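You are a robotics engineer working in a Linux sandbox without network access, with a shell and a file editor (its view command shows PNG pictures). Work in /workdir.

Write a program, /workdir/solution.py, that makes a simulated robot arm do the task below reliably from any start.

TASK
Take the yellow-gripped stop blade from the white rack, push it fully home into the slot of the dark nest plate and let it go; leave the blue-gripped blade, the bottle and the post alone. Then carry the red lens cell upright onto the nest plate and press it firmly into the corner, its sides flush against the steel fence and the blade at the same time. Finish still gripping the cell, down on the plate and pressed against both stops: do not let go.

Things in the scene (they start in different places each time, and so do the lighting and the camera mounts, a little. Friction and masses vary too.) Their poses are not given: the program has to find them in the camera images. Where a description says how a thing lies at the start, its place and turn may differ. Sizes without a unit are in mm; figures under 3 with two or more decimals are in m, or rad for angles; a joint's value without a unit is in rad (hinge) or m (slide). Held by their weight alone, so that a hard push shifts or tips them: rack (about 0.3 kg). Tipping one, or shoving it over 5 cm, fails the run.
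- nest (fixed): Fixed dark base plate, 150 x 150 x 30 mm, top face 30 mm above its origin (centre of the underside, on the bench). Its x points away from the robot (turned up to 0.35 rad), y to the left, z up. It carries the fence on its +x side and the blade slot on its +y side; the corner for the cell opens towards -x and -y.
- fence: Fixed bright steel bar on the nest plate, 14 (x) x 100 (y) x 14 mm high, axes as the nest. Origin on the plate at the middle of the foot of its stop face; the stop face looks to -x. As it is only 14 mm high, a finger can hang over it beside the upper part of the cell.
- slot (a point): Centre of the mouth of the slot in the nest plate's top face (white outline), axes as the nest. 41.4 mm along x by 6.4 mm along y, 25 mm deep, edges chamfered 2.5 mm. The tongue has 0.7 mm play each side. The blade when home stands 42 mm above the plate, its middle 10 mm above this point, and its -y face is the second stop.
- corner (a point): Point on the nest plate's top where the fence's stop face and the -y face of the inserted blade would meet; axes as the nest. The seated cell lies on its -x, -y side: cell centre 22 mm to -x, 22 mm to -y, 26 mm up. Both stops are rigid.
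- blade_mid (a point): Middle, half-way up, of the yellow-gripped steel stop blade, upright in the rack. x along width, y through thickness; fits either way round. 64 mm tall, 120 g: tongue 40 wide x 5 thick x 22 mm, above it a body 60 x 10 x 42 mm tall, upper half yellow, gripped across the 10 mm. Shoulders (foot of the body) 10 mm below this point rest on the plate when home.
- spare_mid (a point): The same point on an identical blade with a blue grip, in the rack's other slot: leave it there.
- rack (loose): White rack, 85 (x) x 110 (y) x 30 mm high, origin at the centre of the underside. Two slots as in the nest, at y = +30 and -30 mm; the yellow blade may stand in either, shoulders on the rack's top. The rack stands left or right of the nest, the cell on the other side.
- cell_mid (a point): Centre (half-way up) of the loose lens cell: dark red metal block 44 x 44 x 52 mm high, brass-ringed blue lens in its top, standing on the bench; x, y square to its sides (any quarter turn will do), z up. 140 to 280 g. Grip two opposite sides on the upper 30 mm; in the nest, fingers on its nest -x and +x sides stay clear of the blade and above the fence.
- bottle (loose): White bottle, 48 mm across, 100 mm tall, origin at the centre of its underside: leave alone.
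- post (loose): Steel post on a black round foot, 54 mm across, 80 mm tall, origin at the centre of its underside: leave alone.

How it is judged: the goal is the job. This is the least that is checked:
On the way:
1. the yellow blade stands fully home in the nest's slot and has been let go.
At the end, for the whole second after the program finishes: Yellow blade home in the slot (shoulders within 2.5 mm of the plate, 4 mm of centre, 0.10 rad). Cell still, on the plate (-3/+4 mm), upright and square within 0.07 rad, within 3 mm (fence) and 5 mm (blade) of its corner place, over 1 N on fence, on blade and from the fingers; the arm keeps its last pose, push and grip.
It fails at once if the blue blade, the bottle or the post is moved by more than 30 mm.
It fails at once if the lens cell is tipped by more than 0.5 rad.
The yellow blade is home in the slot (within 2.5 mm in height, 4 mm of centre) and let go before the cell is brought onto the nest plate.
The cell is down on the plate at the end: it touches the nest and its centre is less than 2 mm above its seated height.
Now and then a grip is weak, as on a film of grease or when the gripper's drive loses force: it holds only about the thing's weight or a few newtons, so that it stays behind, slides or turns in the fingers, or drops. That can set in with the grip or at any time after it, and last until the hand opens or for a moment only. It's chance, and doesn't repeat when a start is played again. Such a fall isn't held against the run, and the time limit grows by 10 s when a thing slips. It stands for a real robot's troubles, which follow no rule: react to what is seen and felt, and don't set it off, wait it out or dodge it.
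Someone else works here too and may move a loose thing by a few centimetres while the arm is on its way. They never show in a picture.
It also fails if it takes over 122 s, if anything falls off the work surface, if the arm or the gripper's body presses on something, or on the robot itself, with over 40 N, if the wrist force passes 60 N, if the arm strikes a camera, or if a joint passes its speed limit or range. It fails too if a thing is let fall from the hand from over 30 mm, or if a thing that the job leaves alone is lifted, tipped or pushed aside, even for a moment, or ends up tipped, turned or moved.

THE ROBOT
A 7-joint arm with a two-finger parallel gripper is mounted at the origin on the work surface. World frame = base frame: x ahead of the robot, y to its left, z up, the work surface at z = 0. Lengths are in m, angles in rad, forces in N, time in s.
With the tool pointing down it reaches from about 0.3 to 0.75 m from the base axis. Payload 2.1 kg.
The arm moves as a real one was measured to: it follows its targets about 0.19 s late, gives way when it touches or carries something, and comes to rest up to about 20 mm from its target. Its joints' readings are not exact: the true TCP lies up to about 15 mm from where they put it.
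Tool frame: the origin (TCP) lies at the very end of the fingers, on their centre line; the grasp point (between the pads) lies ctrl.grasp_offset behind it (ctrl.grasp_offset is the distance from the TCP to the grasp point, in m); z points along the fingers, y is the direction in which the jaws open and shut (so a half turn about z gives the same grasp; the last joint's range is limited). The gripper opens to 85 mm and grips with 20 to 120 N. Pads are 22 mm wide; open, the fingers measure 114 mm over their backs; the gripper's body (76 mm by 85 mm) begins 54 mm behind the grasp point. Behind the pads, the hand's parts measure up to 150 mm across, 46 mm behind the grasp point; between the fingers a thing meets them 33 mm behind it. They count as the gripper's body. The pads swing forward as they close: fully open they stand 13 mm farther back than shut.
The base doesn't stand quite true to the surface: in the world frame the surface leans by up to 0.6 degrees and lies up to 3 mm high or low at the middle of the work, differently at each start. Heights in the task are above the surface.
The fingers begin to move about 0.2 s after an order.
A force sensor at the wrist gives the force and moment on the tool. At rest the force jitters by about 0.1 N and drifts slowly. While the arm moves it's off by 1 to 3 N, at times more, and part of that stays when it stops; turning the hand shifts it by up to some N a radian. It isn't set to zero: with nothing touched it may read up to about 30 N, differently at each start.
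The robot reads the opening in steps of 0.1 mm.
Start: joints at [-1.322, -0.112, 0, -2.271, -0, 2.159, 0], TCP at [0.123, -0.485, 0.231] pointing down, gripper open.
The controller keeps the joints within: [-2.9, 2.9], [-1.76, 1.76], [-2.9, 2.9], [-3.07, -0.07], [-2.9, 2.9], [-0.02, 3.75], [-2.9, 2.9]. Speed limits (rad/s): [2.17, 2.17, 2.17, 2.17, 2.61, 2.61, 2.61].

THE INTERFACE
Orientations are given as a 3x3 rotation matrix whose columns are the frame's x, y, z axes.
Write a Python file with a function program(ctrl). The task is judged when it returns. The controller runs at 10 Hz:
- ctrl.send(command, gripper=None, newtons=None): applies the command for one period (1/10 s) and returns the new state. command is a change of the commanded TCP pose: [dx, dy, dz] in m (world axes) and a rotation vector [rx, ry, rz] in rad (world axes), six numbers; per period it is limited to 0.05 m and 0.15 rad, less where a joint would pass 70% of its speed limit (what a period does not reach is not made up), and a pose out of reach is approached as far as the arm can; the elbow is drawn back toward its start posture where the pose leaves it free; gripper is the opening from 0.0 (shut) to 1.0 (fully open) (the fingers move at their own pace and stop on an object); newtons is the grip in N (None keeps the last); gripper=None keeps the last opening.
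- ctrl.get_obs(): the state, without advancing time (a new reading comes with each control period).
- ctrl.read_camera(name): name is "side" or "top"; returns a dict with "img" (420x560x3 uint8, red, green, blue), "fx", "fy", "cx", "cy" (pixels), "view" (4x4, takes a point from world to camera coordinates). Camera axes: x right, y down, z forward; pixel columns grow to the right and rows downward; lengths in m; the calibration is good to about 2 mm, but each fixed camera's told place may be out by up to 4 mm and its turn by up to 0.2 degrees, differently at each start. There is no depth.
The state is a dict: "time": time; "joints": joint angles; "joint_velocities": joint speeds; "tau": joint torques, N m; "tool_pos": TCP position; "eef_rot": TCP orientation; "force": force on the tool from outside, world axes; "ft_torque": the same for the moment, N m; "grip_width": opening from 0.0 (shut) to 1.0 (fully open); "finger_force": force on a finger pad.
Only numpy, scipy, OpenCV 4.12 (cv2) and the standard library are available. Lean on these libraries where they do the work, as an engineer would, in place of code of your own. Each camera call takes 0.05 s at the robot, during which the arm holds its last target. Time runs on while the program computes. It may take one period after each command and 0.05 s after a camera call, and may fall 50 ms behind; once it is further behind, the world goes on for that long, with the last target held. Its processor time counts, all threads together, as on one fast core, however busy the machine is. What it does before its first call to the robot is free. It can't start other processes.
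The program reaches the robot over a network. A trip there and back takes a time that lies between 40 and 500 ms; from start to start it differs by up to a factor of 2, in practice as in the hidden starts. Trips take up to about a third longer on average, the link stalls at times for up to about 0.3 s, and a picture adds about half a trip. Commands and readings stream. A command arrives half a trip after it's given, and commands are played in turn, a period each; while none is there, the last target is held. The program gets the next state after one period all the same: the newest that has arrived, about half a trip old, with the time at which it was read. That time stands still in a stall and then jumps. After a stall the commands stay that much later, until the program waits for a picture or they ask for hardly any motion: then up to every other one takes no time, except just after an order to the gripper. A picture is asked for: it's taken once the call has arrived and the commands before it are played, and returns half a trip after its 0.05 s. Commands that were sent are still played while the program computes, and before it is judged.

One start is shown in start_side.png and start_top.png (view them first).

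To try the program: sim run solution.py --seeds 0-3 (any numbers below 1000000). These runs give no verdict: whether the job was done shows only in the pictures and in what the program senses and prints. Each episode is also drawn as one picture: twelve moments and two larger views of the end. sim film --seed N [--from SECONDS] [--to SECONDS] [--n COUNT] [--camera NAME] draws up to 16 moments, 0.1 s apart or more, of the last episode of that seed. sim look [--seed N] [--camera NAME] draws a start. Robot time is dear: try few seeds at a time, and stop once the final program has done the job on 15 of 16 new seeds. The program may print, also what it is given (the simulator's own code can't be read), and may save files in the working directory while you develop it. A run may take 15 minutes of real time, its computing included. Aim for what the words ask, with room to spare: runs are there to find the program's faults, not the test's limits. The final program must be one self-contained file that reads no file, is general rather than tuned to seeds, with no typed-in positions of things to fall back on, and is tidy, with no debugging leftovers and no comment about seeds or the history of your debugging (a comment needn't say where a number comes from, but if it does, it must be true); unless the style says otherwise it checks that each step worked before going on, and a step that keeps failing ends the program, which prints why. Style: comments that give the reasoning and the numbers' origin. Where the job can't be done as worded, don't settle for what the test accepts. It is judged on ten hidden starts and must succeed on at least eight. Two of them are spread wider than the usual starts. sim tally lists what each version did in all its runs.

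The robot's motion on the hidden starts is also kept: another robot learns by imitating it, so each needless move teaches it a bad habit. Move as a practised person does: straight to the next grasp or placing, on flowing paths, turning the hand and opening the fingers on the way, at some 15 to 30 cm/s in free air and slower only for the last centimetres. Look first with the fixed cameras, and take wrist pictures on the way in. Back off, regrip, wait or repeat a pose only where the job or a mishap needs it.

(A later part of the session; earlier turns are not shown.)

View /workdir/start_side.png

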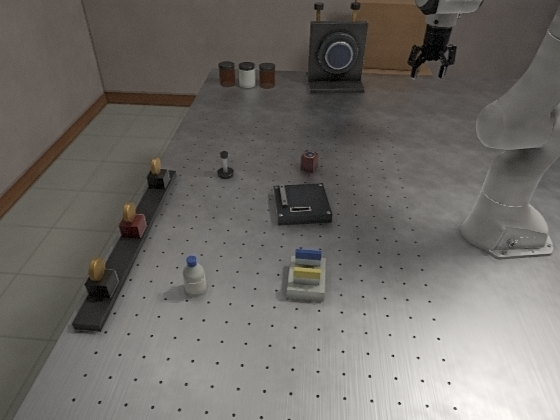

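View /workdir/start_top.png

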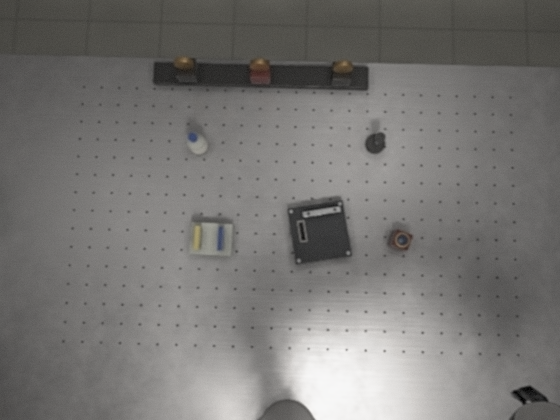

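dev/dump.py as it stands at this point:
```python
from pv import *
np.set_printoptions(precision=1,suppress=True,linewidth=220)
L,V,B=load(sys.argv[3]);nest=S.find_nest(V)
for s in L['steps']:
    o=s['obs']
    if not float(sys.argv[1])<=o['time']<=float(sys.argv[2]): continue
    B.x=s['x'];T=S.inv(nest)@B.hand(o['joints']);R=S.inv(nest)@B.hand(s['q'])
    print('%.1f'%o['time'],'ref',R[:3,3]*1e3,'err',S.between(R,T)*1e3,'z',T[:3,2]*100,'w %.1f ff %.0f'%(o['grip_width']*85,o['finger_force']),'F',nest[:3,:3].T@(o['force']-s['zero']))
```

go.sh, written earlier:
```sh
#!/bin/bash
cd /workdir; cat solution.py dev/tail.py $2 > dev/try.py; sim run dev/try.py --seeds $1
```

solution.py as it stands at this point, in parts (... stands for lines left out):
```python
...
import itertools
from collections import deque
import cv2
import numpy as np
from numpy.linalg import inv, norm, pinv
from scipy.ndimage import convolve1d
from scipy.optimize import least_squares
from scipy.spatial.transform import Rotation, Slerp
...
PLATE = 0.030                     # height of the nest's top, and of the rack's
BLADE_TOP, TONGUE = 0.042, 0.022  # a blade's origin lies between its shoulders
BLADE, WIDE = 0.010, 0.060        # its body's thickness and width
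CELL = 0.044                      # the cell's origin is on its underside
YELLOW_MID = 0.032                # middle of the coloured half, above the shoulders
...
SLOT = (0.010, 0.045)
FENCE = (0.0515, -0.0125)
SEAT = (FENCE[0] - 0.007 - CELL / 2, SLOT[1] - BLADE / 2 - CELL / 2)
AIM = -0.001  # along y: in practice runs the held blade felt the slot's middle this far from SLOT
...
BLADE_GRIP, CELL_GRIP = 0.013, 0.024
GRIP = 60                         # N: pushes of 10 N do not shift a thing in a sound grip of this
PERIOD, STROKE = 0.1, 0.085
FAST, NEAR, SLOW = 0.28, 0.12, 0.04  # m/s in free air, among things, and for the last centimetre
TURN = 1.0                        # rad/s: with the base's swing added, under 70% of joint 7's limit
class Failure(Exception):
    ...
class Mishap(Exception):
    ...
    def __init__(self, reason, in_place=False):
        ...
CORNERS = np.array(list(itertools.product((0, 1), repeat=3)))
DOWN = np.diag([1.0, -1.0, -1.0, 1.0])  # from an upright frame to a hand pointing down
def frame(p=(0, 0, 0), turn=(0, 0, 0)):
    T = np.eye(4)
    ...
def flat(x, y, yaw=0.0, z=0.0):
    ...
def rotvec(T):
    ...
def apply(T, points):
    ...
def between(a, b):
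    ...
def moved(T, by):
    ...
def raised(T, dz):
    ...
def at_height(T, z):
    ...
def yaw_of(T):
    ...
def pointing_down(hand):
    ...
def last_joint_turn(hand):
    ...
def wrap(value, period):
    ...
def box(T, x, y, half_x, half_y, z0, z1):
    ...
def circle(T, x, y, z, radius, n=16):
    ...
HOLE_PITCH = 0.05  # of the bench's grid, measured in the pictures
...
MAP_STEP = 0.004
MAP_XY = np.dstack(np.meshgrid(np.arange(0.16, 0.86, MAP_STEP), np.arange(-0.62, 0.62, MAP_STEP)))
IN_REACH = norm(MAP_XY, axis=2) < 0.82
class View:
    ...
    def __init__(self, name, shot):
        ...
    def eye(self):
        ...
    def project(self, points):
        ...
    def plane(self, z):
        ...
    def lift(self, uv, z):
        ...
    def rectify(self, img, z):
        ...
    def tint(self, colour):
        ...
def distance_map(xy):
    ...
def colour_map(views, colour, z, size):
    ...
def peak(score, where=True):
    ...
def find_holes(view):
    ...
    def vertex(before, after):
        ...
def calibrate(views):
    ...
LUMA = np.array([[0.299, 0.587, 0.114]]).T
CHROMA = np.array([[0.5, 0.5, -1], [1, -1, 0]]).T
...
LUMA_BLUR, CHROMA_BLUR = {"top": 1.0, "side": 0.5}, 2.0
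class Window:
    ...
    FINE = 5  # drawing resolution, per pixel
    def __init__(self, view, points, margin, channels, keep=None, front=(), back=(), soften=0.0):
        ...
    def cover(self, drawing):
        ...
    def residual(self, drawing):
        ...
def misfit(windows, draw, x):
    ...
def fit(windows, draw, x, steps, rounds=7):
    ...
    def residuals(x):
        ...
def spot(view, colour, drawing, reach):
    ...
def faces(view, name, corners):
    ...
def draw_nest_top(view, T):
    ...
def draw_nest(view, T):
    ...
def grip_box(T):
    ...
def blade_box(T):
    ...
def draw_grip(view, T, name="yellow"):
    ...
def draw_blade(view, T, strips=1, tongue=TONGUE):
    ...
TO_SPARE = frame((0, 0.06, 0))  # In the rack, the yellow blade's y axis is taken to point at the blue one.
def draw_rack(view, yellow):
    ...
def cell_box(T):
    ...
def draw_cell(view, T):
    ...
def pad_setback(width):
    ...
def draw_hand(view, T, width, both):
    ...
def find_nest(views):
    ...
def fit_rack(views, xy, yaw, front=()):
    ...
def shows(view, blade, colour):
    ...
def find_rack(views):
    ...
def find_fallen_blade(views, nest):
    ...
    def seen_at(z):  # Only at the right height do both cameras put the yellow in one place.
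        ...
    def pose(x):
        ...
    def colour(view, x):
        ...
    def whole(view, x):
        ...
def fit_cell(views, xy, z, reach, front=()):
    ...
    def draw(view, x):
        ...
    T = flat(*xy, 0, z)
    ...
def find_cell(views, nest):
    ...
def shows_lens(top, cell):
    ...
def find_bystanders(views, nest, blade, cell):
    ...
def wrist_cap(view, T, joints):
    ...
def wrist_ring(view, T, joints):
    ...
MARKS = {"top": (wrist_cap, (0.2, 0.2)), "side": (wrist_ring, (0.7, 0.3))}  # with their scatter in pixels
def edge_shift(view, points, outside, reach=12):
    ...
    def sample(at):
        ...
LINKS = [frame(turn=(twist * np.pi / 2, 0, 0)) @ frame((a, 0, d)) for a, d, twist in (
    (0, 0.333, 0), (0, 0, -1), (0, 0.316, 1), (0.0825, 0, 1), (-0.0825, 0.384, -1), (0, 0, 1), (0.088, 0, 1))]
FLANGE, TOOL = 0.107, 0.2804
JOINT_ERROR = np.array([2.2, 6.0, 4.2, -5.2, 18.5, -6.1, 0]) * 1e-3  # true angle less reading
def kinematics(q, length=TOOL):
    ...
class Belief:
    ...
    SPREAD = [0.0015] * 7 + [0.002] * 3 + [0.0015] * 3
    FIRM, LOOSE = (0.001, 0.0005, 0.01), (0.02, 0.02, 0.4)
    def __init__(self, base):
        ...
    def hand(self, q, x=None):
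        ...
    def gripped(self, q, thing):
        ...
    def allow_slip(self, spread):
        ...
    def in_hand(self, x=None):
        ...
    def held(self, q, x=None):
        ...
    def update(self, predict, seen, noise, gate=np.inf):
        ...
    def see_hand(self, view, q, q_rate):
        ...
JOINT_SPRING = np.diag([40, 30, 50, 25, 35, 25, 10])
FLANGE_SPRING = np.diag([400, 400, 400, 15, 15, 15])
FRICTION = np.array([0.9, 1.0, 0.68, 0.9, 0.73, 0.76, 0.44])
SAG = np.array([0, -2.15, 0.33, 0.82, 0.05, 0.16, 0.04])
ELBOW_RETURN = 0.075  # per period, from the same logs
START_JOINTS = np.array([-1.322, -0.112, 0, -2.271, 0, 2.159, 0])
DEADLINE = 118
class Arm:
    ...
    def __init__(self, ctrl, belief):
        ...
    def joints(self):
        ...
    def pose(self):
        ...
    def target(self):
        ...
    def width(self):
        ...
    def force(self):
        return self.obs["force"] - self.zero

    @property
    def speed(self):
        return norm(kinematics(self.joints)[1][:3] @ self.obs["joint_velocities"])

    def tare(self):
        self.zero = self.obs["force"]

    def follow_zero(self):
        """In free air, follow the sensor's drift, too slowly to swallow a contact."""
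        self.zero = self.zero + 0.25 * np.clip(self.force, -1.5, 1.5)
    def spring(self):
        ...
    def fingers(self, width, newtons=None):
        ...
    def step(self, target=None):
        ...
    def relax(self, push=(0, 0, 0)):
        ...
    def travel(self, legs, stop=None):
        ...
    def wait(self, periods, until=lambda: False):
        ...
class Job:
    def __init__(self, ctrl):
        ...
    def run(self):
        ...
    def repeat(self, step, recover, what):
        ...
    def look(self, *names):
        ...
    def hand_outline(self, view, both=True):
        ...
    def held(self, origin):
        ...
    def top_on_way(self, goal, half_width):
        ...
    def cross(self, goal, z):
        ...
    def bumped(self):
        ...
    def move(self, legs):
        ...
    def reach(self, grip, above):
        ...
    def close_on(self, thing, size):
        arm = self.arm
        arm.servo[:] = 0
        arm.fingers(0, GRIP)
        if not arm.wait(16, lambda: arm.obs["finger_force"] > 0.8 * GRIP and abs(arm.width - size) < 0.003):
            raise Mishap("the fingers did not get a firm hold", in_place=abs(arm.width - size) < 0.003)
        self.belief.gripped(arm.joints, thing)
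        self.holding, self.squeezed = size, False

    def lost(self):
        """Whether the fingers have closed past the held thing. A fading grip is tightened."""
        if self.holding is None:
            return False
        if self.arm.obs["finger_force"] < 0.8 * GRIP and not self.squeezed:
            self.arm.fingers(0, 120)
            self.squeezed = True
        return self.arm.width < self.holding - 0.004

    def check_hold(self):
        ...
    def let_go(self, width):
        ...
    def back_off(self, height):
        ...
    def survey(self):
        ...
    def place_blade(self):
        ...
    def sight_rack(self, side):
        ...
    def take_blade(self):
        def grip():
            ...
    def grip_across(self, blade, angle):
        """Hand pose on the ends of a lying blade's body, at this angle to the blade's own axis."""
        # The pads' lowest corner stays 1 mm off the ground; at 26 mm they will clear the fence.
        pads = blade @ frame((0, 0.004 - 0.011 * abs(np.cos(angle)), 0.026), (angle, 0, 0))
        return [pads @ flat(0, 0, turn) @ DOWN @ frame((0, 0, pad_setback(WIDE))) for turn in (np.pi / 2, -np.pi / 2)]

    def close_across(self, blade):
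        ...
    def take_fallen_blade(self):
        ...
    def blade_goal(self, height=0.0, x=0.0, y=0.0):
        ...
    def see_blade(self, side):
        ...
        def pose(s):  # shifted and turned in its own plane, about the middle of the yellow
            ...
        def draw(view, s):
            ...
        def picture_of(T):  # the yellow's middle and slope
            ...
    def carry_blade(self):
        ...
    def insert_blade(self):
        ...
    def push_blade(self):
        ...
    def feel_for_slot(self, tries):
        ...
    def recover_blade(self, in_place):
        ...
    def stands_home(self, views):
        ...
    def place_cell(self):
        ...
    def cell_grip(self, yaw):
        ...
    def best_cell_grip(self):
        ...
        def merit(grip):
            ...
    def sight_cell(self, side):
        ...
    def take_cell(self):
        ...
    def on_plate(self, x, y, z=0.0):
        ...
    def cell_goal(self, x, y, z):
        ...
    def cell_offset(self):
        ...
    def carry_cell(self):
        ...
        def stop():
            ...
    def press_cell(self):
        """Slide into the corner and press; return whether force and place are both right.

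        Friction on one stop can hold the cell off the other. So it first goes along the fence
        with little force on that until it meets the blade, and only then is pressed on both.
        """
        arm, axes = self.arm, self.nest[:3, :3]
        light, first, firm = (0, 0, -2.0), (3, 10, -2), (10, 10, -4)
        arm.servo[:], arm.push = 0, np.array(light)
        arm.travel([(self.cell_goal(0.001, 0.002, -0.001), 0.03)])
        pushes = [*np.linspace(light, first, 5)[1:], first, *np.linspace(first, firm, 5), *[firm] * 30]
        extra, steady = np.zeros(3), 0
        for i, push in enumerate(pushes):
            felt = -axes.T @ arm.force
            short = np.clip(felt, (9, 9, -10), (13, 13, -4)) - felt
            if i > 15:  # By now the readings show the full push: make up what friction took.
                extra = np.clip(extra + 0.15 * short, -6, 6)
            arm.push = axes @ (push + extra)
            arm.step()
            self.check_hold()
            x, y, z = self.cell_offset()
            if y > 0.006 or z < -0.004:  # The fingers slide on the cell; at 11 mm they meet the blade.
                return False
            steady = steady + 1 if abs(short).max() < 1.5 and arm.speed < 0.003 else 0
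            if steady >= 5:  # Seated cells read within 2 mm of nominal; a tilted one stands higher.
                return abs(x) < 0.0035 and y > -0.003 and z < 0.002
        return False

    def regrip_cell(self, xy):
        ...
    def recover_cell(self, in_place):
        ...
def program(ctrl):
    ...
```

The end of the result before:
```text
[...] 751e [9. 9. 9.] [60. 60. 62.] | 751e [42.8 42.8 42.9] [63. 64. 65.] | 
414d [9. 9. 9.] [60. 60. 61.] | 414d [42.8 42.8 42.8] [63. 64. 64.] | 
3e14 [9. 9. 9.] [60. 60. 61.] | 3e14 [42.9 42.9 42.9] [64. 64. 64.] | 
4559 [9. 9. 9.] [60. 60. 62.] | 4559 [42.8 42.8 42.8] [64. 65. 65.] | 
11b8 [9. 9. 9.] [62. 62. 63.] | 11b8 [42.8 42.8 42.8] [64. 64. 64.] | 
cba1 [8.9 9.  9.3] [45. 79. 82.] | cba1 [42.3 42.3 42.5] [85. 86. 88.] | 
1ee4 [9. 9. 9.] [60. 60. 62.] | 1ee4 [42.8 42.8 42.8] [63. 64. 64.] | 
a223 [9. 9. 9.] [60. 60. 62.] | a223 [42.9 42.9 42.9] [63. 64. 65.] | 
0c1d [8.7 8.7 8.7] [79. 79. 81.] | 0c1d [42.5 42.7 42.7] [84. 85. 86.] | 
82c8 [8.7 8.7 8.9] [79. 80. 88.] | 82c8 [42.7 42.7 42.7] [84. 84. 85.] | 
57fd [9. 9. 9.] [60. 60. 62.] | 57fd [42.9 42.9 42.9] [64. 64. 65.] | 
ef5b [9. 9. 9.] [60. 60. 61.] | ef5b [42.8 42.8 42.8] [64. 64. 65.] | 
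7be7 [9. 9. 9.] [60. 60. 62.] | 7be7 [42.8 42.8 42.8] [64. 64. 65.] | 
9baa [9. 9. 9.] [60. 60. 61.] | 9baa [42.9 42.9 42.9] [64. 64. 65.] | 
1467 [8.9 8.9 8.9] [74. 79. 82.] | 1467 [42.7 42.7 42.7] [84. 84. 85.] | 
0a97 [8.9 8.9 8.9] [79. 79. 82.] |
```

```bash
cd /workdir && python3 dev/dump.py 100.2 104 i0a97 | cut -c1-170; python3 dev/dump.py 79.5 81 i0a97 | cut -c1-170;  python3 dev/dump.py 50 52 i0a97 | cut -c1-170
```

```text
100.2 ref [  0.2  25.4 110.4] err [  -3.2  -13.7   -0.8 -638.     2.2    3.5] z [ -0.2 -44.8 -89.4] w 57.3 ff 64 F [-0.3  0.6  0.3]
100.3 ref [  1.8  28.3 110.4] err [  -2.8  -16.6   -0.7 -638.4    4.3    2.8] z [ -0.4 -35.7 -93.4] w 57.3 ff 64 F [0.3 0.1 0.3]
100.4 ref [  3.4  31.2 110.4] err [  -3.3  -18.7   -1.  -646.2    6.     2.7] z [ -0.6 -26.9 -96.3] w 57.3 ff 64 F [ 0.4 -0.6  0.1]
100.5 ref [  5.   34.  110.4] err [  -4.4  -19.6   -1.1 -653.8    7.2    3.3] z [ -0.7 -17.9 -98.4] w 59.2 ff 13 F [-0.1 -0.9  0.4]
100.6 ref [  6.6  36.8 110. ] err [  -5.8  -19.5   -0.5 -657.4    7.9    4.3] z [ -0.9  -8.7 -99.6] w 56.8 ff 64 F [-0.2  0.6 -0.3]
100.7 ref [  7.9  39.3 108.2] err [  -7.2  -19.4    1.6 -666.4    8.4    5.3] z [  -0.9   -1.1 -100. ] w 56.8 ff 64 F [ 0.6 -0.4  0.3]
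100.8 ref [  9.   41.2 104. ] err [  -7.9  -15.6    6.5 -552.5    9.1    6.7] z [ -1.1  16.7 -98.6] w 56.8 ff 64 F [-0.2 -0.6  0.2]
100.9 ref [ 9.6 42.3 96.8] err [  -8.   -14.1   13.3 -499.3    9.7    7.4] z [ -1.2  25.9 -96.6] w 56.8 ff 64 F [-0.8 -0.2 -1. ]
101.0 ref [ 9.9 42.9 87.4] err [  -7.3  -12.4   23.2 -417.5    8.1    6. ] z [ -1.   35.4 -93.5] w 54.1 ff 126 F [ 0.2  0.1 -0.5]
79.5 ref [-8.9 -0.6 -3.6] err [ 1.3  0.4 -0.2 -2.8  3.1  1.6] z [  -0.3   -0.3 -100. ] w 80.0 ff 0 F [-0.1  0.2 -0.1]
79.6 ref [-8.9 -0.6 -3.6] err [ 1.3  0.5 -0.2 -2.7  3.1  1.7] z [  -0.3   -0.3 -100. ] w 80.0 ff 0 F [-0.1  0.2 -0.2]
79.7 ref [-8.9 -0.6 -3.6] err [ 1.3  0.5 -0.2 -2.7  3.1  1.7] z [  -0.3   -0.3 -100. ] w 80.0 ff 0 F [-0.   0.1 -0. ]
79.7 ref [-8.9 -0.6 -3.6] err [ 1.3  0.5 -0.2 -2.7  3.1  1.7] z [  -0.3   -0.3 -100. ] w 80.0 ff 0 F [-0.1  0.1 -0.1]
79.8 ref [-8.9 -0.6 -3.6] err [ 1.3  0.5 -0.2 -2.7  3.1  1.8] z [  -0.3   -0.3 -100. ] w 80.0 ff 0 F [-0.1 -0.  -0.1]
80.0 ref [-8.9 -0.6 -3.6] err [ 1.4  0.6 -0.2 -2.3  2.5  1.7] z [  -0.2   -0.2 -100. ] w 58.1 ff 52 F [-12.6  -3.8  42.6]
80.0 ref [-8.9 -0.6 -2.5] err [ 2.4  0.9  0.4 -1.2 -0.8  1.6] z [   0.1   -0.1 -100. ] w 57.5 ff 66 F [ 0.6  0.3 -0.2]
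80.2 ref [-8.9 -0.6  2. ] err [ 2.2  0.8 -3.8 -1.  -1.1  1.5] z [   0.1   -0.1 -100. ] w 57.5 ff 66 F [-0.2 -0.  -0.7]
80.3 ref [-9.  -0.5 12.4] err [  0.4   0.2 -15.3  -2.    2.2   1.1] z [  -0.2   -0.2 -100. ] w 58.9 ff 26 F [ 0.1  0.2 -0.4]
80.4 ref [-9.5 -0.4 28. ] err [  0.8   0.  -31.   -1.9   2.3  -1. ] z [  -0.2   -0.2 -100. ] w 59.0 ff 23 F [ 0.   0.1 -0.2]
80.5 ref [-10.5   0.   44.5] err [  1.8  -0.3 -47.5  -1.6   2.3  -5.2] z [  -0.2   -0.2 -100. ] w 59.0 ff 23 F [ 0.1  0.1 -0.1]
80.6 ref [-11.9   0.5  56. ] err [  3.3  -0.9 -59.   -1.    2.3 -11.2] z [  -0.2   -0.2 -100. ] w 59.0 ff 23 F [ 0.1  0.2 -0.2]
80.7 ref [-13.3   1.   58.6] err [  5.1  -1.2 -60.7  -0.    1.1 -17.1] z [  -0.1   -0.1 -100. ] w 59.0 ff 22 F [-0.   0.2 -0.2]
80.8 ref [-14.4   1.4  53. ] err [  5.8  -1.7 -52.1   0.2   3.  -21.5] z [  -0.3   -0.2 -100. ] w 55.3 ff 130 F [ 0.1  0.2 -1.5]
80.9 ref [-14.4   1.4  53. ] err [  5.1  -1.6 -43.8  -0.3   6.9 -21.4] z [  -0.7   -0.2 -100. ] w 55.1 ff 127 F [-0.5 -0.4 -1.5]
50.1 ref [-15.   -2.2   5.5] err [ 5.2 -0.8 -1.3  6.2 -5.2 -2.1] z [  0.2 -70.3 -71.1] w 65.1 ff 0 F [-0.3 -0.2  0. ]
50.1 ref [-15.   -2.2   5.5] err [ 5.4 -1.  -0.   4.6 -6.3 -1.9] z [  0.3 -70.4 -71. ] w 56.7 ff 64 F [ 0.8  0.3 -0.8]
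50.2 ref [-15.   -2.2   5.5] err [ 5.5 -0.6  0.3  5.  -6.9 -1.5] z [  0.4 -70.4 -71.1] w 56.7 ff 64 F [-0.3 -0.2 -1.1]
50.4 ref [-15.   -2.2   5.5] err [ 5.5 -0.7  0.3  4.8 -7.  -1.4] z [  0.4 -70.4 -71. ] w 58.5 ff 22 F [-0.3 -0.2 -0.3]
50.5 ref [-15.   -2.2   5.5] err [ 5.6 -0.8  0.4  4.5 -7.3 -1.5] z [  0.4 -70.4 -71. ] w 58.9 ff 18 F [-0.2 -0.2 -0.4]
50.5 ref [-15.   -2.2   5.5] err [ 5.7 -0.9  0.5  4.3 -7.5 -1.5] z [  0.4 -70.4 -71. ] w 58.9 ff 17 F [-0.1 -0.3 -0.4]
50.6 ref [-15.   -2.2   5.5] err [ 5.8 -0.9  0.6  3.9 -7.9 -1.4] z [  0.5 -70.4 -71. ] w 58.9 ff 17 F [-0.2 -0.2 -0.4]
50.7 ref [-15.   -2.2   5.5] err [ 5.9 -1.   0.8  3.5 -8.3 -1.2] z [  0.5 -70.5 -71. ] w 58.9 ff 17 F [-0.4 -0.4 -0.4]
50.8 ref [-15.   -2.2   5.5] err [ 6.  -1.   0.9  3.  -8.8 -1. ] z [  0.5 -70.5 -70.9] w 58.9 ff 17 F [-0.3 -0.4 -0.7]
50.9 ref [-15.   -2.2   5.5] err [ 6.1 -1.1  1.   2.7 -9.1 -0.9] z [  0.6 -70.5 -70.9] w 58.9 ff 17 F [-0.3 -0.3 -0.6]
51.0 ref [-15.   -2.2   5.5] err [ 6.2 -1.1  1.2  2.3 -9.5 -0.8] z [  0.6 -70.5 -70.9] w 58.9 ff 17 F [-0.2 -0.3 -0.6]
51.1 ref [-15.   -2.2   5.5] err [ 6.3 -1.2  1.3  2.  -9.8 -0.7] z [  0.6 -70.6 -70.8] w 58.9 ff 17 F [-0.2 -0.5 -0.7]
51.2 ref [-15.   -2.2   5.5] err [  6.3  -1.2   1.4   1.7 -10.2  -0.6] z [  0.7 -70.6 -70.8] w 58.9 ff 17 F [-0.2 -0.4 -0.6]
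51.3 ref [-15.   -2.2   5.5] err [  6.4  -1.3   1.5   1.4 -10.5  -0.5] z [  0.7 -70.6 -70.8] w 58.9 ff 17 F [-0.1 -0.4 -0.6]
51.4 ref [-15.   -2.2   5.5] err [  6.5  -1.3   1.6   1.1 -10.7  -0.4] z [  0.7 -70.6 -70.8] w 58.9 ff 17 F [-0.2 -0.3 -0.7]
51.5 ref [-15.   -2.2   5.5] err [  6.6  -1.4   1.7   0.8 -11.   -0.3] z [  0.8 -70.7 -70.8] w 58.9 ff 17 F [-0.2 -0.2 -0.5]
51.6 ref [-15.   -2.2   5.5] err [  6.8  -1.6   1.9   0.2 -11.7  -0.4] z [  0.8 -70.7 -70.7] w 72.7 ff 0 F [-0.3 -0.3 -0.3]
51.8 ref [-15.   -2.2   6. ] err [  6.9  -1.7   1.6  -0.2 -12.1  -0.3] z [  0.8 -70.7 -70.7] w 80.0 ff 0 F [-0.3 -0.2 -0. ]
51.8 ref [-15.   -2.2   7.9] err [  6.9  -1.7  -0.3  -0.4 -12.3  -0.3] z [  0.9 -70.7 -70.7] w 80.0 ff 0 F [-0.3 -0.3  0. ]
51.9 ref [-15.   -2.2  12.4] err [  7.   -1.7  -4.7  -0.6 -12.6  -0.1] z [  0.9 -70.8 -70.7] w 80.0 ff 0 F [-0.2 -0.3 -0. ]
```

```bash
cd /workdir && python3 - <<'E'
s=open('solution.py').read()
def R(a,b):
    global s
    assert s.count(a)==1,a
    s=s.replace(a,b)
R('''        arm.fingers(0, GRIP)
        if not arm.wait(16, lambda: arm.obs["finger_force"] > 0.8 * GRIP and abs(arm.width - size) < 0.003):
            raise Mishap("the fingers did not get a firm hold", in_place=abs(arm.width - size) < 0.003)
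        self.belief''','''        arm.fingers(0, GRIP)
        arm.wait(16, lambda: arm.obs["finger_force"] > 5)
        firm = arm.wait(4, lambda: arm.obs["finger_force"] > 0.8 * GRIP and arm.width < size + 0.003)
        if arm.closed_past(size) or arm.width > size + 0.003:
            raise Mishap("the fingers missed it")
        if not firm:
            raise Mishap("the grip is weak", in_place=True)
        self.belief''')
R('''        return self.arm.width < self.holding - 0.004
''','''        return self.arm.closed_past(self.holding)
''')
R('''    def tare(self):''','''    def closed_past(self, size):
        """The fingers flex: squeezed hard, 60 mm was seen to read as 55, and 10 mm as under 9."""
        return self.width < 0.85 * size - 0.002

    def tare(self):''')
R('''        # The pads' lowest corner stays 1 mm off the ground; at 26 mm they will clear the fence.
        pads = blade @ frame((0, 0.004 - 0.011''','''        # The pads' lowest corner stays 2.5 mm off the ground; at 26 mm they will clear the fence.
        pads = blade @ frame((0, 0.0025 - 0.011''')
R("# Seated cells read within 2 mm of nominal; a tilted one stands higher.","# A cell that is tilted or held off a stop reads outside these limits.")
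open('solution.py','w').write(s)
E
(echo "_WHAT='cell';_FRAC=0.3"; cat dev/drop.py) > dev/d3.py
dev/go.sh 15 dev/d2.py; dev/go.sh 16 dev/d3.py
```

```text
seed 15: ran (69.8 s, 3.0 s of it while the program computed)
  peaks (forces smoothed over 0.04 s; joint_speed as a share of its limit): {'wrist_N': 16.48, 'joint_speed': 0.63}
  printed:
      6.6 sight_rack [ 0.4  0.4 10.9] F [-0.6 -0.3 -0.3] ff 0
      9.0 close_on [ 0.9 -0.4 -0.9 -2.3  4.  -0.3] F [ 0.1  0.  -1.1] ff 62
      DROP at [471.9 216.4 128. ]
      11.4 WEAK True 0.0
    12.8 s, placing the blade: it slid out of the fingers
      17.0 survey [-1.   2.   0.8  3.4 -0.6 -0.3] F [0. 0. 0.] ff 0
      fallen (array([477.5, -16.8,  35. ]), array([ 32.7, -94.5,   0. ]))
      22.9 close_on [ 2.8  0.3  2.7  0.1 -3.6 -1.4] F [ 0.5  0.2 -1. ] ff 64
      23.0 WEAK False 64.1
      23.3 WEAK True 10.6
    23.8 s, placing the blade: it slid out of the fingers
      28.2 survey [-1.2  1.8  0.1  2.5  0.9 -0.6] F [0. 0. 0.] ff 0
      fallen (array([488.4,  62.5,  35. ]), array([ 40.5, -91.4,   0. ]))
      34.3 close_on [ 2.   0.2  3.5  0.4 -4.5 -1.2] F [-0.4 -0.1 -0.2] ff 64
      34.3 WEAK False 63.9
      43.2 close_on [ 4.9 -3.8  1.  -4.  -6.1  3.2] F [-0.4 -0.7  0.1] ff 63
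      47.9 see_blade [ 2.   0.7 37.4] slip [ 0.2  1.4 -6. ] F [-0.1  0.1 -0.4] ff 64
      51.4 see_blade [-1.9 -0.2  2.3] slip [ 0.3  1.1 -5.2] F [-0.7  1.1  8.7] ff 66
    52.2 s, placing the blade: the blade is in the slot but was not seen to be home
      56.6 survey [-2.2 -0.8  0.1  2.6 -1.5 -3.4] F [0. 0. 0.] ff 0
      59.2 sight_cell [0.  0.4] F [-0.1  0.1 -0.2] ff 0
      61.7 close_on [ 0.5 -1.2  0.4 -0.2 -1.5 -1.3] F [-9.3  3.1 31.5] ff 57
      64.8 carry_cell [-6.1 -6.6 -0.1] F [-1.5 -0.1  5. ] ff 62
      67.7 press_cell True [-0.4  0.9  0.3] tilt [-1.8  4.1 -8.9] F [-10.9 -10.6   7.6] ff 61
    Done: the blade is home and the cell is held pressed into the corner.
    KEY 0a9790bb
seed 15 drawn, picture: /workdir/pics/film_41_15.png
1 run
seed 16: ran (39.68 s, 0.8 s of it while the program computed)
  peaks (forces smoothed over 0.04 s; joint_speed as a share of its limit): {'wrist_N': 14.75, 'joint_speed': 0.5}; upsets: ['cell was moved 20 mm at 16.7 s']
  printed:
      4.6 sight_rack [-1.  -0.8  9.8] F [-0.1 -0.5 -0.7] ff 0
      6.8 close_on [ 0.8  0.8 -0.7  2.5 -0.1 -0.4] F [ 2.3 -3.3 -1.7] ff 62
      10.6 see_blade [-0.2 -1.4 40.3] slip [-0.2 -0.2  0.3] F [-0.1 -0.7 -0.5] ff 62
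      14.3 see_blade [-0.6 -0.   0.5] slip [-0.2 -0.4  0.1] F [ 0.7  0.2 10. ] ff 63
      18.0 sight_cell [19.3 -3.9] F [-0.1 -0.2 -0.3] ff 0
      20.2 close_on [ 1.  -0.3  0.3  0.8 -0.8 -0.6] F [ 0.7  0.9 -0.6] ff 62
      DROP at [639.9 196.3 119.4]
      22.4 WEAK True 0.0
    22.8 s, placing the cell: it slid out of the fingers
      27.1 survey [-1.7  1.1  2.9  2.3 -2.8 13.8] F [0. 0. 0.] ff 0
      30.4 sight_cell [-0.4  0.9] F [-0.4 -0.9 -0.1] ff 0
      32.6 close_on [ 1.3  0.3  0.2  1.1 -0.6 -0.8] F [-1.  -0.3  5.7] ff 65
      32.7 WEAK False 64.6
      34.9 carry_cell [-8.5 -5.7 -0.3] F [-5.3  0.6 12.3] ff 66
      37.7 press_cell True [-0.3  2.1  0. ] tilt [-0.3  2.9  1.8] F [-10.4  -8.8   6.7] ff 65
    Done: the blade is home and the cell is held pressed into the corner.
    KEY 7a6966df
seed 16 drawn, picture: /workdir/pics/film_42_16.png
1 run
```

View /workdir/pics/film_41_15.png

```bash
cd /workdir && python3 dev/dump.py 22.3 24.2 i0a97 | cut -c1-170; echo; python3 dev/dump.py 34 52 i0a97 | awk 'NR%3==0'| cut -c1-170; echo; python3 dev/dump.py 60.5 62.3 i0a97 | cut -c1-170
```

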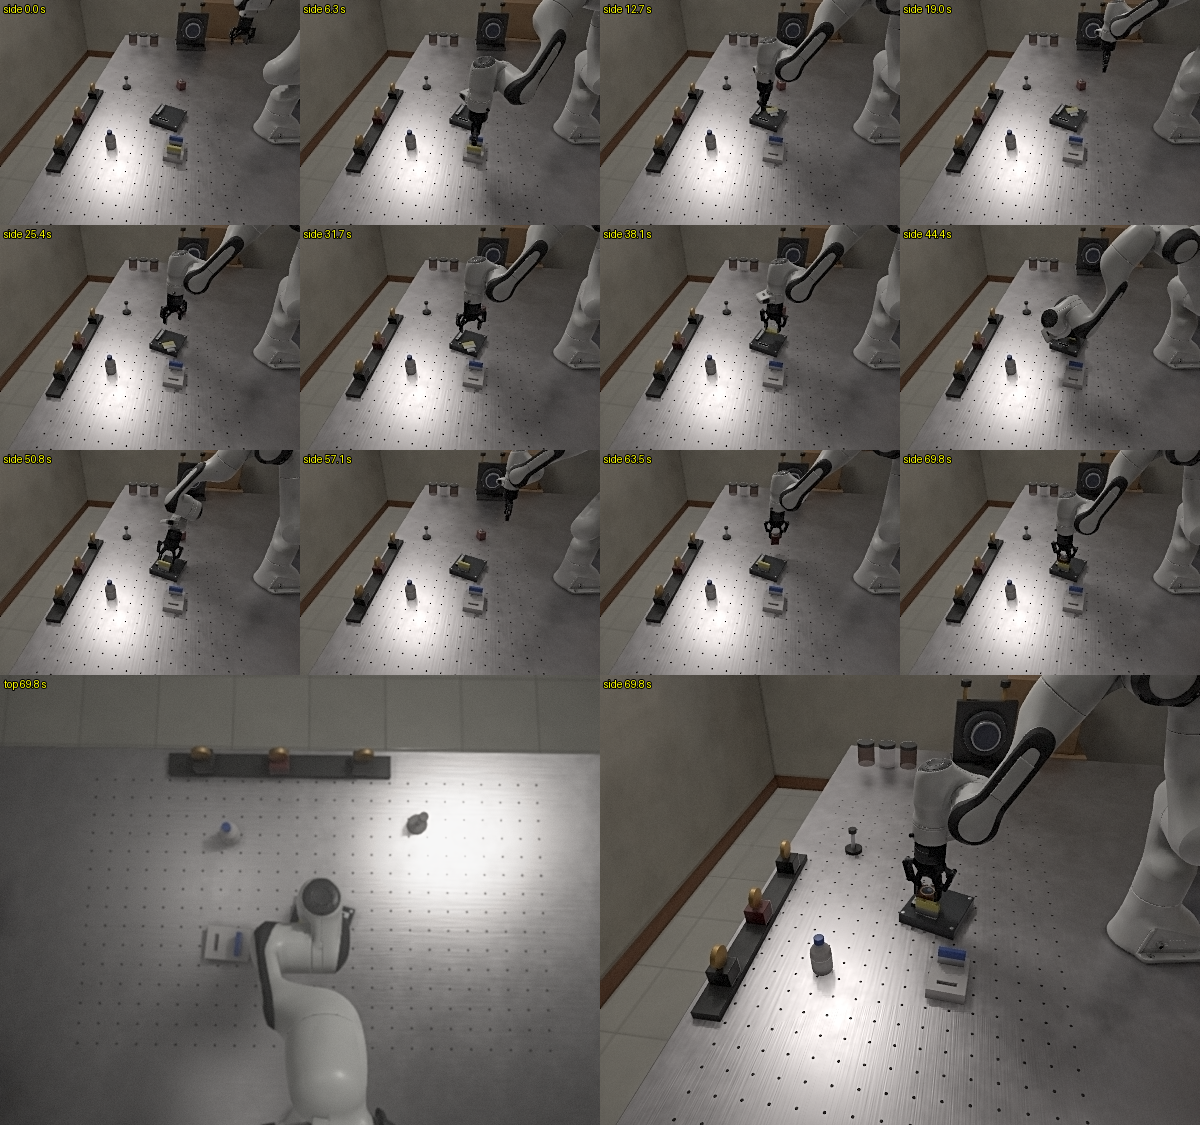

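```text
22.3 ref [ -2.2 -38.5  -2.1] err [ 0.7  0.7 -0.1  0.3  3.4 -0.5] z [  -0.3    0.  -100. ] w 80.0 ff 0 F [-0.  -0.1  0.2]
22.4 ref [ -2.2 -38.5  -2.1] err [ 0.7  0.7 -0.1  0.3  3.4 -0.5] z [  -0.3    0.  -100. ] w 80.0 ff 0 F [ 0.1 -0.3  0.2]
22.5 ref [ -2.2 -38.5  -2.1] err [ 0.7  0.7 -0.1  0.3  3.3 -0.5] z [  -0.3    0.  -100. ] w 80.0 ff 0 F [-0.1 -0.1  0.2]
22.6 ref [ -2.2 -38.5  -2.1] err [ 0.8  0.7 -0.1  0.3  2.9 -0.8] z [  -0.3    0.  -100. ] w 80.0 ff 0 F [ 0.  -0.2  0.2]
22.7 ref [ -2.2 -38.5  -2.1] err [ 0.8  0.8 -0.1  0.2  2.8 -1.3] z [  -0.3    0.  -100. ] w 68.6 ff 0 F [-0.  -0.3  0.2]
22.8 ref [ -2.2 -38.5  -2.1] err [ 0.8  0.7 -0.1  0.1  2.6 -1.4] z [  -0.3    0.  -100. ] w 60.4 ff 0 F [-0.1 -0.2  0.5]
22.9 ref [ -2.2 -38.5  -2.1] err [ 2.6  1.2  2.7  1.2 -3.4 -1.4] z [   0.3    0.1 -100. ] w 57.3 ff 64 F [ 0.5  0.2 -1. ]
23.0 ref [ -2.2 -38.5  -1. ] err [ 1.2  0.9  0.9  0.6 -1.  -1.4] z [   0.1    0.1 -100. ] w 57.3 ff 64 F [ 0.   0.2 -1.1]
23.0 ref [ -2.2 -38.5   3.5] err [ 1.1  0.9 -3.7  0.5 -0.8 -1.4] z [   0.1    0.1 -100. ] w 57.3 ff 64 F [-0.1  0.3 -0.7]
23.1 ref [ -2.2 -38.5  13.8] err [ -0.    0.6 -14.7   0.    1.   -2.1] z [  -0.1    0.  -100. ] w 57.3 ff 64 F [-0.2 -0.2 -0.6]
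23.3 ref [ -2.2 -38.4  29.7] err [ -0.3   0.3 -30.7  -0.1   1.7  -8.1] z [  -0.2   -0.  -100. ] w 59.3 ff 11 F [ 0.1 -0.1  0.1]
23.4 ref [ -2.3 -38.   47.6] err [ -0.2   0.  -48.7  -0.1   1.7 -28. ] z [  -0.2   -0.  -100. ] w 59.3 ff 10 F [0.1 0.  0.1]
23.5 ref [ -2.5 -37.4  62.8] err [  0.   -0.6 -63.8  -0.3   1.6 -69.8] z [  -0.2   -0.  -100. ] w 59.3 ff 10 F [-0.1 -0.1 -0.4]
23.6 ref [ -2.9 -36.3  72.2] err [   0.5   -1.7  -72.9   -0.3    1.2 -136. ] z [  -0.1   -0.  -100. ] w 59.3 ff 10 F [ 0.1  0.  -0.3]
23.6 ref [ -3.3 -34.9  76.2] err [   0.9   -3.1  -76.8   -0.4    1.2 -222.1] z [  -0.1   -0.  -100. ] w 59.3 ff 10 F [ 0.1  0.  -0.2]
23.8 ref [ -3.8 -33.4  77. ] err [   0.1   -5.6  -67.5   -2.5    8.  -317.4] z [  -0.8   -0.1 -100. ] w 44.6 ff 0 F [-0.5 -0.2 -0.3]
23.9 ref [ -3.8 -33.4  77. ] err [   0.7   -5.6  -56.8   -1.4    8.4 -311.4] z [  -0.8   -0.  -100. ] w 31.7 ff 0 F [-0.6 -0.3 -0.1]
24.0 ref [ -3.8 -33.4  77. ] err [   2.5   -5.2  -42.7    0.     7.4 -302.1] z [  -0.7    0.1 -100. ] w 18.4 ff 0 F [0.4 0.5 1.3]
24.1 ref [ -3.8 -33.4  77. ] err [   4.6   -5.   -21.2    2.    -0.7 -279.4] z [   0.1    0.2 -100. ] w 0.0 ff 0 F [-0.   0.2  1.3]
24.2 ref [ -3.8 -33.4  77. ] err [   4.3   -5.   -13.7    1.3   -0.  -250.1] z [   0.     0.1 -100. ] w 0.0 ff 0 F [ 0.8 -0.8  1.1]

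34.3 ref [-15.1  41.6  -2.1] err [ 1.8  0.9  3.5  1.8 -4.2 -1.2] z [   0.4    0.2 -100. ] w 57.2 ff 64 F [-0.4 -0.1 -0.2]
34.6 ref [-15.1  41.6  13.8] err [ -1.5  -0.5 -14.6  -0.8   1.7  -2. ] z [  -0.2   -0.1 -100. ] w 57.2 ff 64 F [ 0.2 -0.1 -0.8]
34.9 ref [-15.1  40.5  62.8] err [ -1.6   0.5 -63.7  -1.1   1.9 -69.6] z [  -0.2   -0.1 -100. ] w 57.2 ff 64 F [ 0.2 -0.1 -0.3]
35.2 ref [-15.1  36.3  77. ] err [  -2.5    4.6  -69.5   -2.     6.9 -317.5] z [  -0.7   -0.1 -100. ] w 57.2 ff 64 F [-0.2 -0.1 -1.3]
35.5 ref [-15.1  31.3  77. ] err [   2.6   10.1  -25.5   -1.9    9.  -562.6] z [  -0.9    0.1 -100. ] w 57.2 ff 64 F [1.5 1.  0.7]
35.7 ref [-15.1  26.3  77. ] err [   3.7   13.3    3.5    3.7    0.1 -696.1] z [   0.1    0.3 -100. ] w 57.2 ff 64 F [ 0.4 -0.4  0.4]
36.1 ref [-15.1  21.3  77. ] err [  -0.4   10.1    1.2    0.4    1.5 -631.6] z [  -0.1    0.1 -100. ] w 57.2 ff 64 F [-0.4  0.1 -0.3]
36.2 ref [-15.   16.3  77. ] err [  -0.2   13.2    0.6   -0.2    1.6 -798.2] z [  -0.1    0.  -100. ] w 57.2 ff 64 F [-0.2 -0.3  0.1]
36.6 ref [-15.   11.3  77. ] err [   0.2   10.7   -1.3   -2.     1.8 -659.9] z [  -0.2   -0.1 -100. ] w 57.2 ff 64 F [-0.5 -0.2 -0. ]
37.0 ref [-15.    6.4  76.9] err [   0.2   11.1   -1.    -2.8    1.5 -719.8] z [  -0.1   -0.1 -100. ] w 57.2 ff 64 F [-0.5 -0.4 -0.2]
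37.3 ref [-15.    2.4  69.2] err [  -0.1    9.2    7.1   -0.4    3.6 -627.1] z [  -0.3    0.2 -100. ] w 57.2 ff 64 F [-0.2 -0.1 -0.3]
37.6 ref [-15.    1.6  39.7] err [  -0.4    5.8   36.6    0.5    4.4 -413.6] z [  -0.4    0.3 -100. ] w 57.2 ff 64 F [ 0.2  0.2 -0.1]
37.9 ref [-15.    1.6  11.6] err [  -0.6    0.6   61.9    1.9    1.8 -118.1] z [  -0.2    0.3 -100. ] w 57.2 ff 64 F [ 0.1 -0.   0.7]
38.2 ref [-15.    1.6   2.1] err [ -1.7  -0.7  53.    1.1  -3.5 -16.8] z [   0.4    0.3 -100. ] w 57.2 ff 64 F [-0.7 -0.1  0.1]
38.4 ref [-15.    1.6   1.4] err [-2.6 -1.3 24.4 -1.5 -2.5 -7.5] z [   0.3   -0.  -100. ] w 57.2 ff 64 F [-0.1 -0.4 -0.7]
38.8 ref [-15.    1.6   1.4] err [-3.3 -0.7  1.1 -1.7  3.  -5.6] z [  -0.3   -0.  -100. ] w 57.2 ff 64 F [-0.   0.6 -1. ]
39.1 ref [-15.    1.6   1.4] err [-0.8  0.3 -0.7 -1.3  3.  -4.2] z [  -0.3    0.  -100. ] w 57.2 ff 64 F [ 0.1  0.3 -0.3]
39.4 ref [-15.    1.6   1.4] err [-0.1  0.5 -0.3 -0.9  1.8 -2.4] z [  -0.2    0.1 -100. ] w 57.2 ff 64 F [-0.2  0.2 -0.5]
39.7 ref [-15.    1.6   1.4] err [-0.2  0.5 -1.  -1.2  3.  -1.4] z [  -0.3    0.  -100. ] w 78.9 ff 0 F [-0.2  0.3  0.8]
40.0 ref [-15.    1.3   2.2] err [ 0.3  0.9 -1.5 56.2  2.  -0.9] z [  -0.2    0.1 -100. ] w 80.0 ff 0 F [-0.   0.1  0.5]
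40.3 ref [-15.    0.2   5.8] err [  0.4   2.1  -5.1 298.9   1.9  -0.7] z [  -0.2    0.1 -100. ] w 80.0 ff 0 F [-0.1  0.1  0.2]
40.5 ref [-15.   -1.3  10. ] err [  0.3   1.8  -9.  575.8   2.9   1.2] z [  -0.2   -1.7 -100. ] w 80.0 ff 0 F [-0.  -0.6 -0. ]
40.9 ref [-15.   -2.1   9.3] err [ -3.8  -0.5  -3.3 561.3   6.1  -1.4] z [ -0.6 -20.5 -97.9] w 80.0 ff 0 F [-0.1  0.1  1. ]
41.2 ref [-15.   -2.2   7.1] err [ -7.6   1.3   7.  314.    3.7  -0.3] z [ -0.3 -45.4 -89.1] w 80.0 ff 0 F [-0.1  0.3 -0.2]
41.5 ref [-15.   -2.2   7. ] err [-6.3  3.8  6.4 75.8  1.9  2.6] z [  0.  -65.1 -75.9] w 80.0 ff 0 F [ 0.5  0.7 -0.1]
41.8 ref [-15.   -2.2   7. ] err [-1.3  4.4 -3.9 15.3  3.3  1.2] z [ -0.1 -69.6 -71.8] w 80.0 ff 0 F [ 0.2  0.2 -0.3]
42.1 ref [-15.   -2.2   7. ] err [ 3.1  1.2 -3.4 12.7  1.4 -2. ] z [ -0.2 -69.8 -71.6] w 80.0 ff 0 F [-0.6  0.2  0. ]
42.3 ref [-15.   -2.2   7. ] err [ 4.1  0.5 -2.9 12.4  2.2 -0.9] z [ -0.2 -69.8 -71.6] w 80.0 ff 0 F [-0.1  0.1 -0.1]
42.7 ref [-15.   -2.2   7. ] err [ 6.  -1.2 -0.6  4.5 -4.6  1.1] z [  0.4 -70.4 -71. ] w 80.0 ff 0 F [-0.4  0.5  0.3]
42.9 ref [-15.   -2.2   7. ] err [ 5.4 -1.7 -0.4  0.8 -4.8  3. ] z [  0.6 -70.7 -70.8] w 80.0 ff 0 F [-0.2  0.3  0. ]
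43.3 ref [-15.   -2.2   7.5] err [ 6.  -1.8  1.  -1.8 -7.9  3.7] z [  0.8 -70.8 -70.6] w 56.1 ff 64 F [-0.2 -0.  -1. ]
43.5 ref [-15.   -2.2  22.2] err [  5.9  -2.1 -13.6  -2.7  -8.1   3.8] z [  0.8 -70.9 -70.5] w 56.1 ff 64 F [-0.1 -0.  -0.5]
43.9 ref [-14.8  -1.8  71.3] err [  5.7  -2.6 -62.4 -17.7  -9.1   2.7] z [  0.8 -70.9 -70.5] w 56.1 ff 64 F [ 0.   0.1 -0.2]
44.2 ref [-12.2   2.6 107.2] err [   0.6   -5.6  -96.5 -171.1    0.6   -5.1] z [ -0.4 -70.4 -71. ] w 56.1 ff 64 F [-0.2  0.3 -0.6]
44.5 ref [ -7.6  10.6 109.7] err [  -2.4  -12.2  -60.5 -463.1    6.1   -3.8] z [ -0.7 -70.4 -71. ] w 56.1 ff 64 F [-0.2 -0.2 -0.3]
44.8 ref [ -2.8  18.9 109.7] err [  -4.5  -13.   -16.5 -679.1    2.5   -0.6] z [ -0.3 -64.2 -76.6] w 56.1 ff 64 F [0.  1.1 0.7]
45.1 ref [  2.   27.2 109.8] err [  -3.9  -16.1   -0.8 -705.3    4.1    1. ] z [ -0.4 -41.1 -91.2] w 56.1 ff 64 F [-0.1 -0.3 -0.2]
45.4 ref [  6.7  35.3 109.3] err [  -6.   -19.1   -0.7 -674.2    9.     2.1] z [ -0.9  -9.6 -99.5] w 56.1 ff 64 F [-0.  -0.6  0.7]
45.7 ref [ 9.7 40.4 95.5] err [  -8.4  -14.8   14.  -552.8   10.4    5.1] z [ -1.1  20.9 -97.8] w 56.1 ff 64 F [ 0.5 -0.3 -0.1]
45.9 ref [10.  41.  68.4] err [  -6.3  -10.    42.1 -346.4    7.6    2.6] z [ -0.8  42.3 -90.6] w 56.1 ff 64 F [ 0.6 -0.2 -0.3]
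46.3 ref [10.  41.  60.7] err [ -4.3  -6.6  45.3 -66.5   0.   -3.9] z [  0.3  65.7 -75.4] w 56.1 ff 64 F [-0.5 -0.3 -0.2]
46.6 ref [10.  41.  60.7] err [-1.3 -2.8 16.9 -3.1 -1.6 -5.4] z [  0.5  70.4 -71.1] w 56.1 ff 64 F [-0. -0. -1.]
48.3 ref [10.2 40.9 58.6] err [ 1.8  0.9  0.8 -2.4  3.1  0. ] z [ -0.2  70.6 -70.8] w 56.1 ff 64 F [ 0.2 -0.1 -0. ]
48.6 ref [10.  40.1 50.1] err [ 2.3  2.   9.2 -6.5  1.6 -0.6] z [ -0.1  70.6 -70.8] w 56.1 ff 64 F [-0.1 -0.1 -0.1]
48.8 ref [10.  39.9 41.6] err [ 1.9  2.  17.2 -4.7  1.3 -2.5] z [  0.1  70.7 -70.7] w 56.1 ff 64 F [ 0.1 -0.3  0.3]
49.1 ref [10.  39.9 38.1] err [ 0.6  0.6 15.5 -1.4 -0.1 -2.1] z [  0.2  71.  -70.4] w 56.1 ff 64 F [ 0.2 -0.2  0.5]
49.5 ref [10.  39.9 38. ] err [-0.5  1.   8.3  6.3 -1.  -3.5] z [  0.3  71.5 -69.9] w 56.1 ff 64 F [ 0.  -0.4  3.6]
49.8 ref [10.  39.9 38. ] err [-0.1  1.4  8.2 11.5 -1.6 -4.5] z [  0.4  71.9 -69.5] w 56.1 ff 65 F [-0.3 -0.6  4.5]
50.1 ref [10.  39.9 38. ] err [-0.1  2.3  7.9 15.1 -0.7 -5.9] z [  0.5  72.1 -69.3] w 56.1 ff 65 F [-0.1 -1.1 10.7]
50.4 ref [10.  39.9 38. ] err [-3.   5.3  3.7  8.1  1.7  8.9] z [ -0.8  71.6 -69.8] w 56.1 ff 65 F [-0.4 -0.7 13.8]
50.6 ref [10.  39.9 38. ] err [ -2.   -6.1  -4.7 -11.6   4.8  -1.8] z [ -0.2  70.3 -71.2] w 55.9 ff 64 F [1.1 1.1 1.4]
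51.7 ref [ 8.2 41.  24.1] err [-0.   0.1  0.   0.9 -0.  -0.1] z [ -0.6  70.4 -71. ] w 55.9 ff 66 F [-0.6  0.9  8.3]
52.0 ref [ 8.2 41.  24.1] err [-0.   0.1  0.   0.9 -0.  -0.1] z [ -0.6  70.4 -71. ] w 55.9 ff 66 F [-0.5  0.9  8.3]

60.5 ref [  46.5 -309.3   -6. ] err [-0.9  0.9 28.3  0.1 -4.   0.9] z [   0.4    0.  -100. ] w 80.0 ff 0 F [ 0.   0.  -0.4]
60.6 ref [  46.5 -309.3   -6. ] err [-1.3  1.3 17.8  1.2 -3.3  0.7] z [   0.3    0.1 -100. ] w 80.0 ff 0 F [ 0.6 -0.1 -0.7]
60.8 ref [  46.5 -309.3   -6. ] err [-2.3  1.8  5.5  2.9 -1.5  0.5] z [   0.2    0.3 -100. ] w 80.0 ff 0 F [ 0.3 -0.1 -1.1]
60.9 ref [  46.5 -309.3   -6. ] err [-2.2  1.8  1.1  3.7 -0.3  0.3] z [   0.     0.4 -100. ] w 80.0 ff 0 F [ 0.3  0.2 -0.4]
61.0 ref [  46.5 -309.3   -6. ] err [-1.   1.3 -0.4  3.9 -0.1 -0. ] z [   0.     0.4 -100. ] w 80.0 ff 0 F [ 0.3  0.2 -0.2]
61.1 ref [  46.5 -309.3   -6. ] err [-0.   0.8 -0.4  3.5 -1.1 -0.4] z [   0.1    0.4 -100. ] w 80.0 ff 0 F [ 0.1 -0.1  0.4]
61.1 ref [  46.5 -309.3   -6. ] err [ 0.5  0.3 -0.2  3.1 -2.  -0.8] z [   0.2    0.3 -100. ] w 80.0 ff 0 F [ 0.2 -0.  -0.2]
61.3 ref [  46.5 -309.3   -6. ] err [ 0.8 -0.4  0.2  2.3 -2.2 -1.6] z [   0.2    0.2 -100. ] w 80.0 ff 0 F [0.2 0.2 0.1]
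61.4 ref [  46.5 -309.3   -6. ] err [ 0.7 -1.   0.3  1.2 -1.6 -1.9] z [   0.2    0.1 -100. ] w 80.0 ff 0 F [ 0.1  0.2 -0.3]
61.5 ref [  46.5 -309.3   -6. ] err [ 0.7 -1.1  0.3  0.7 -1.4 -1.8] z [   0.1    0.1 -100. ] w 76.6 ff 0 F [ 0.3  0.1 -0.2]
61.6 ref [  46.5 -309.3   -6. ] err [ 0.7 -1.   0.3  0.5 -1.3 -1.5] z [   0.1    0.1 -100. ] w 60.4 ff 0 F [0.3 0.3 0.1]
61.6 ref [  46.5 -309.3   -6. ] err [ 0.7 -1.   0.3  0.4 -1.3 -1.5] z [   0.1    0.  -100. ] w 53.0 ff 0 F [0.1 0.2 0.1]
61.7 ref [  46.5 -309.3   -6. ] err [ 0.8 -1.   0.4  0.3 -1.5 -1.3] z [   0.1    0.  -100. ] w 43.2 ff 57 F [-9.3  3.1 31.5]
61.9 ref [  46.5 -309.3   -5. ] err [ 1.5 -1.1 -0.3  0.2 -0.7 -0.9] z [   0.1    0.  -100. ] w 43.0 ff 62 F [-0.1  0.4  0.7]
62.0 ref [  46.5 -309.3   -0.4] err [ 1.5 -1.1 -4.8  0.  -0.6 -0.8] z [   0.1    0.  -100. ] w 43.0 ff 62 F [-0.1  0.1  0.8]
62.1 ref [  46.4 -308.8    9.5] err [  1.6  -1.6 -14.8  -0.2  -0.5   0.7] z [   0.1   -0.  -100. ] w 43.0 ff 62 F [0.  0.1 0.8]
62.2 ref [  46.1 -305.9   24.1] err [  1.9  -4.5 -29.4  -0.4  -0.5   8.5] z [   0.   -0. -100.] w 43.0 ff 62 F [-0.2  0.1  0.5]
62.3 ref [  45.2 -298.2   39.8] err [  2.8 -12.2 -45.1  -0.5  -0.4  28.9] z [   0.    -0.1 -100. ] w 43.0 ff 62 F [-0.   0.   0.5]
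```

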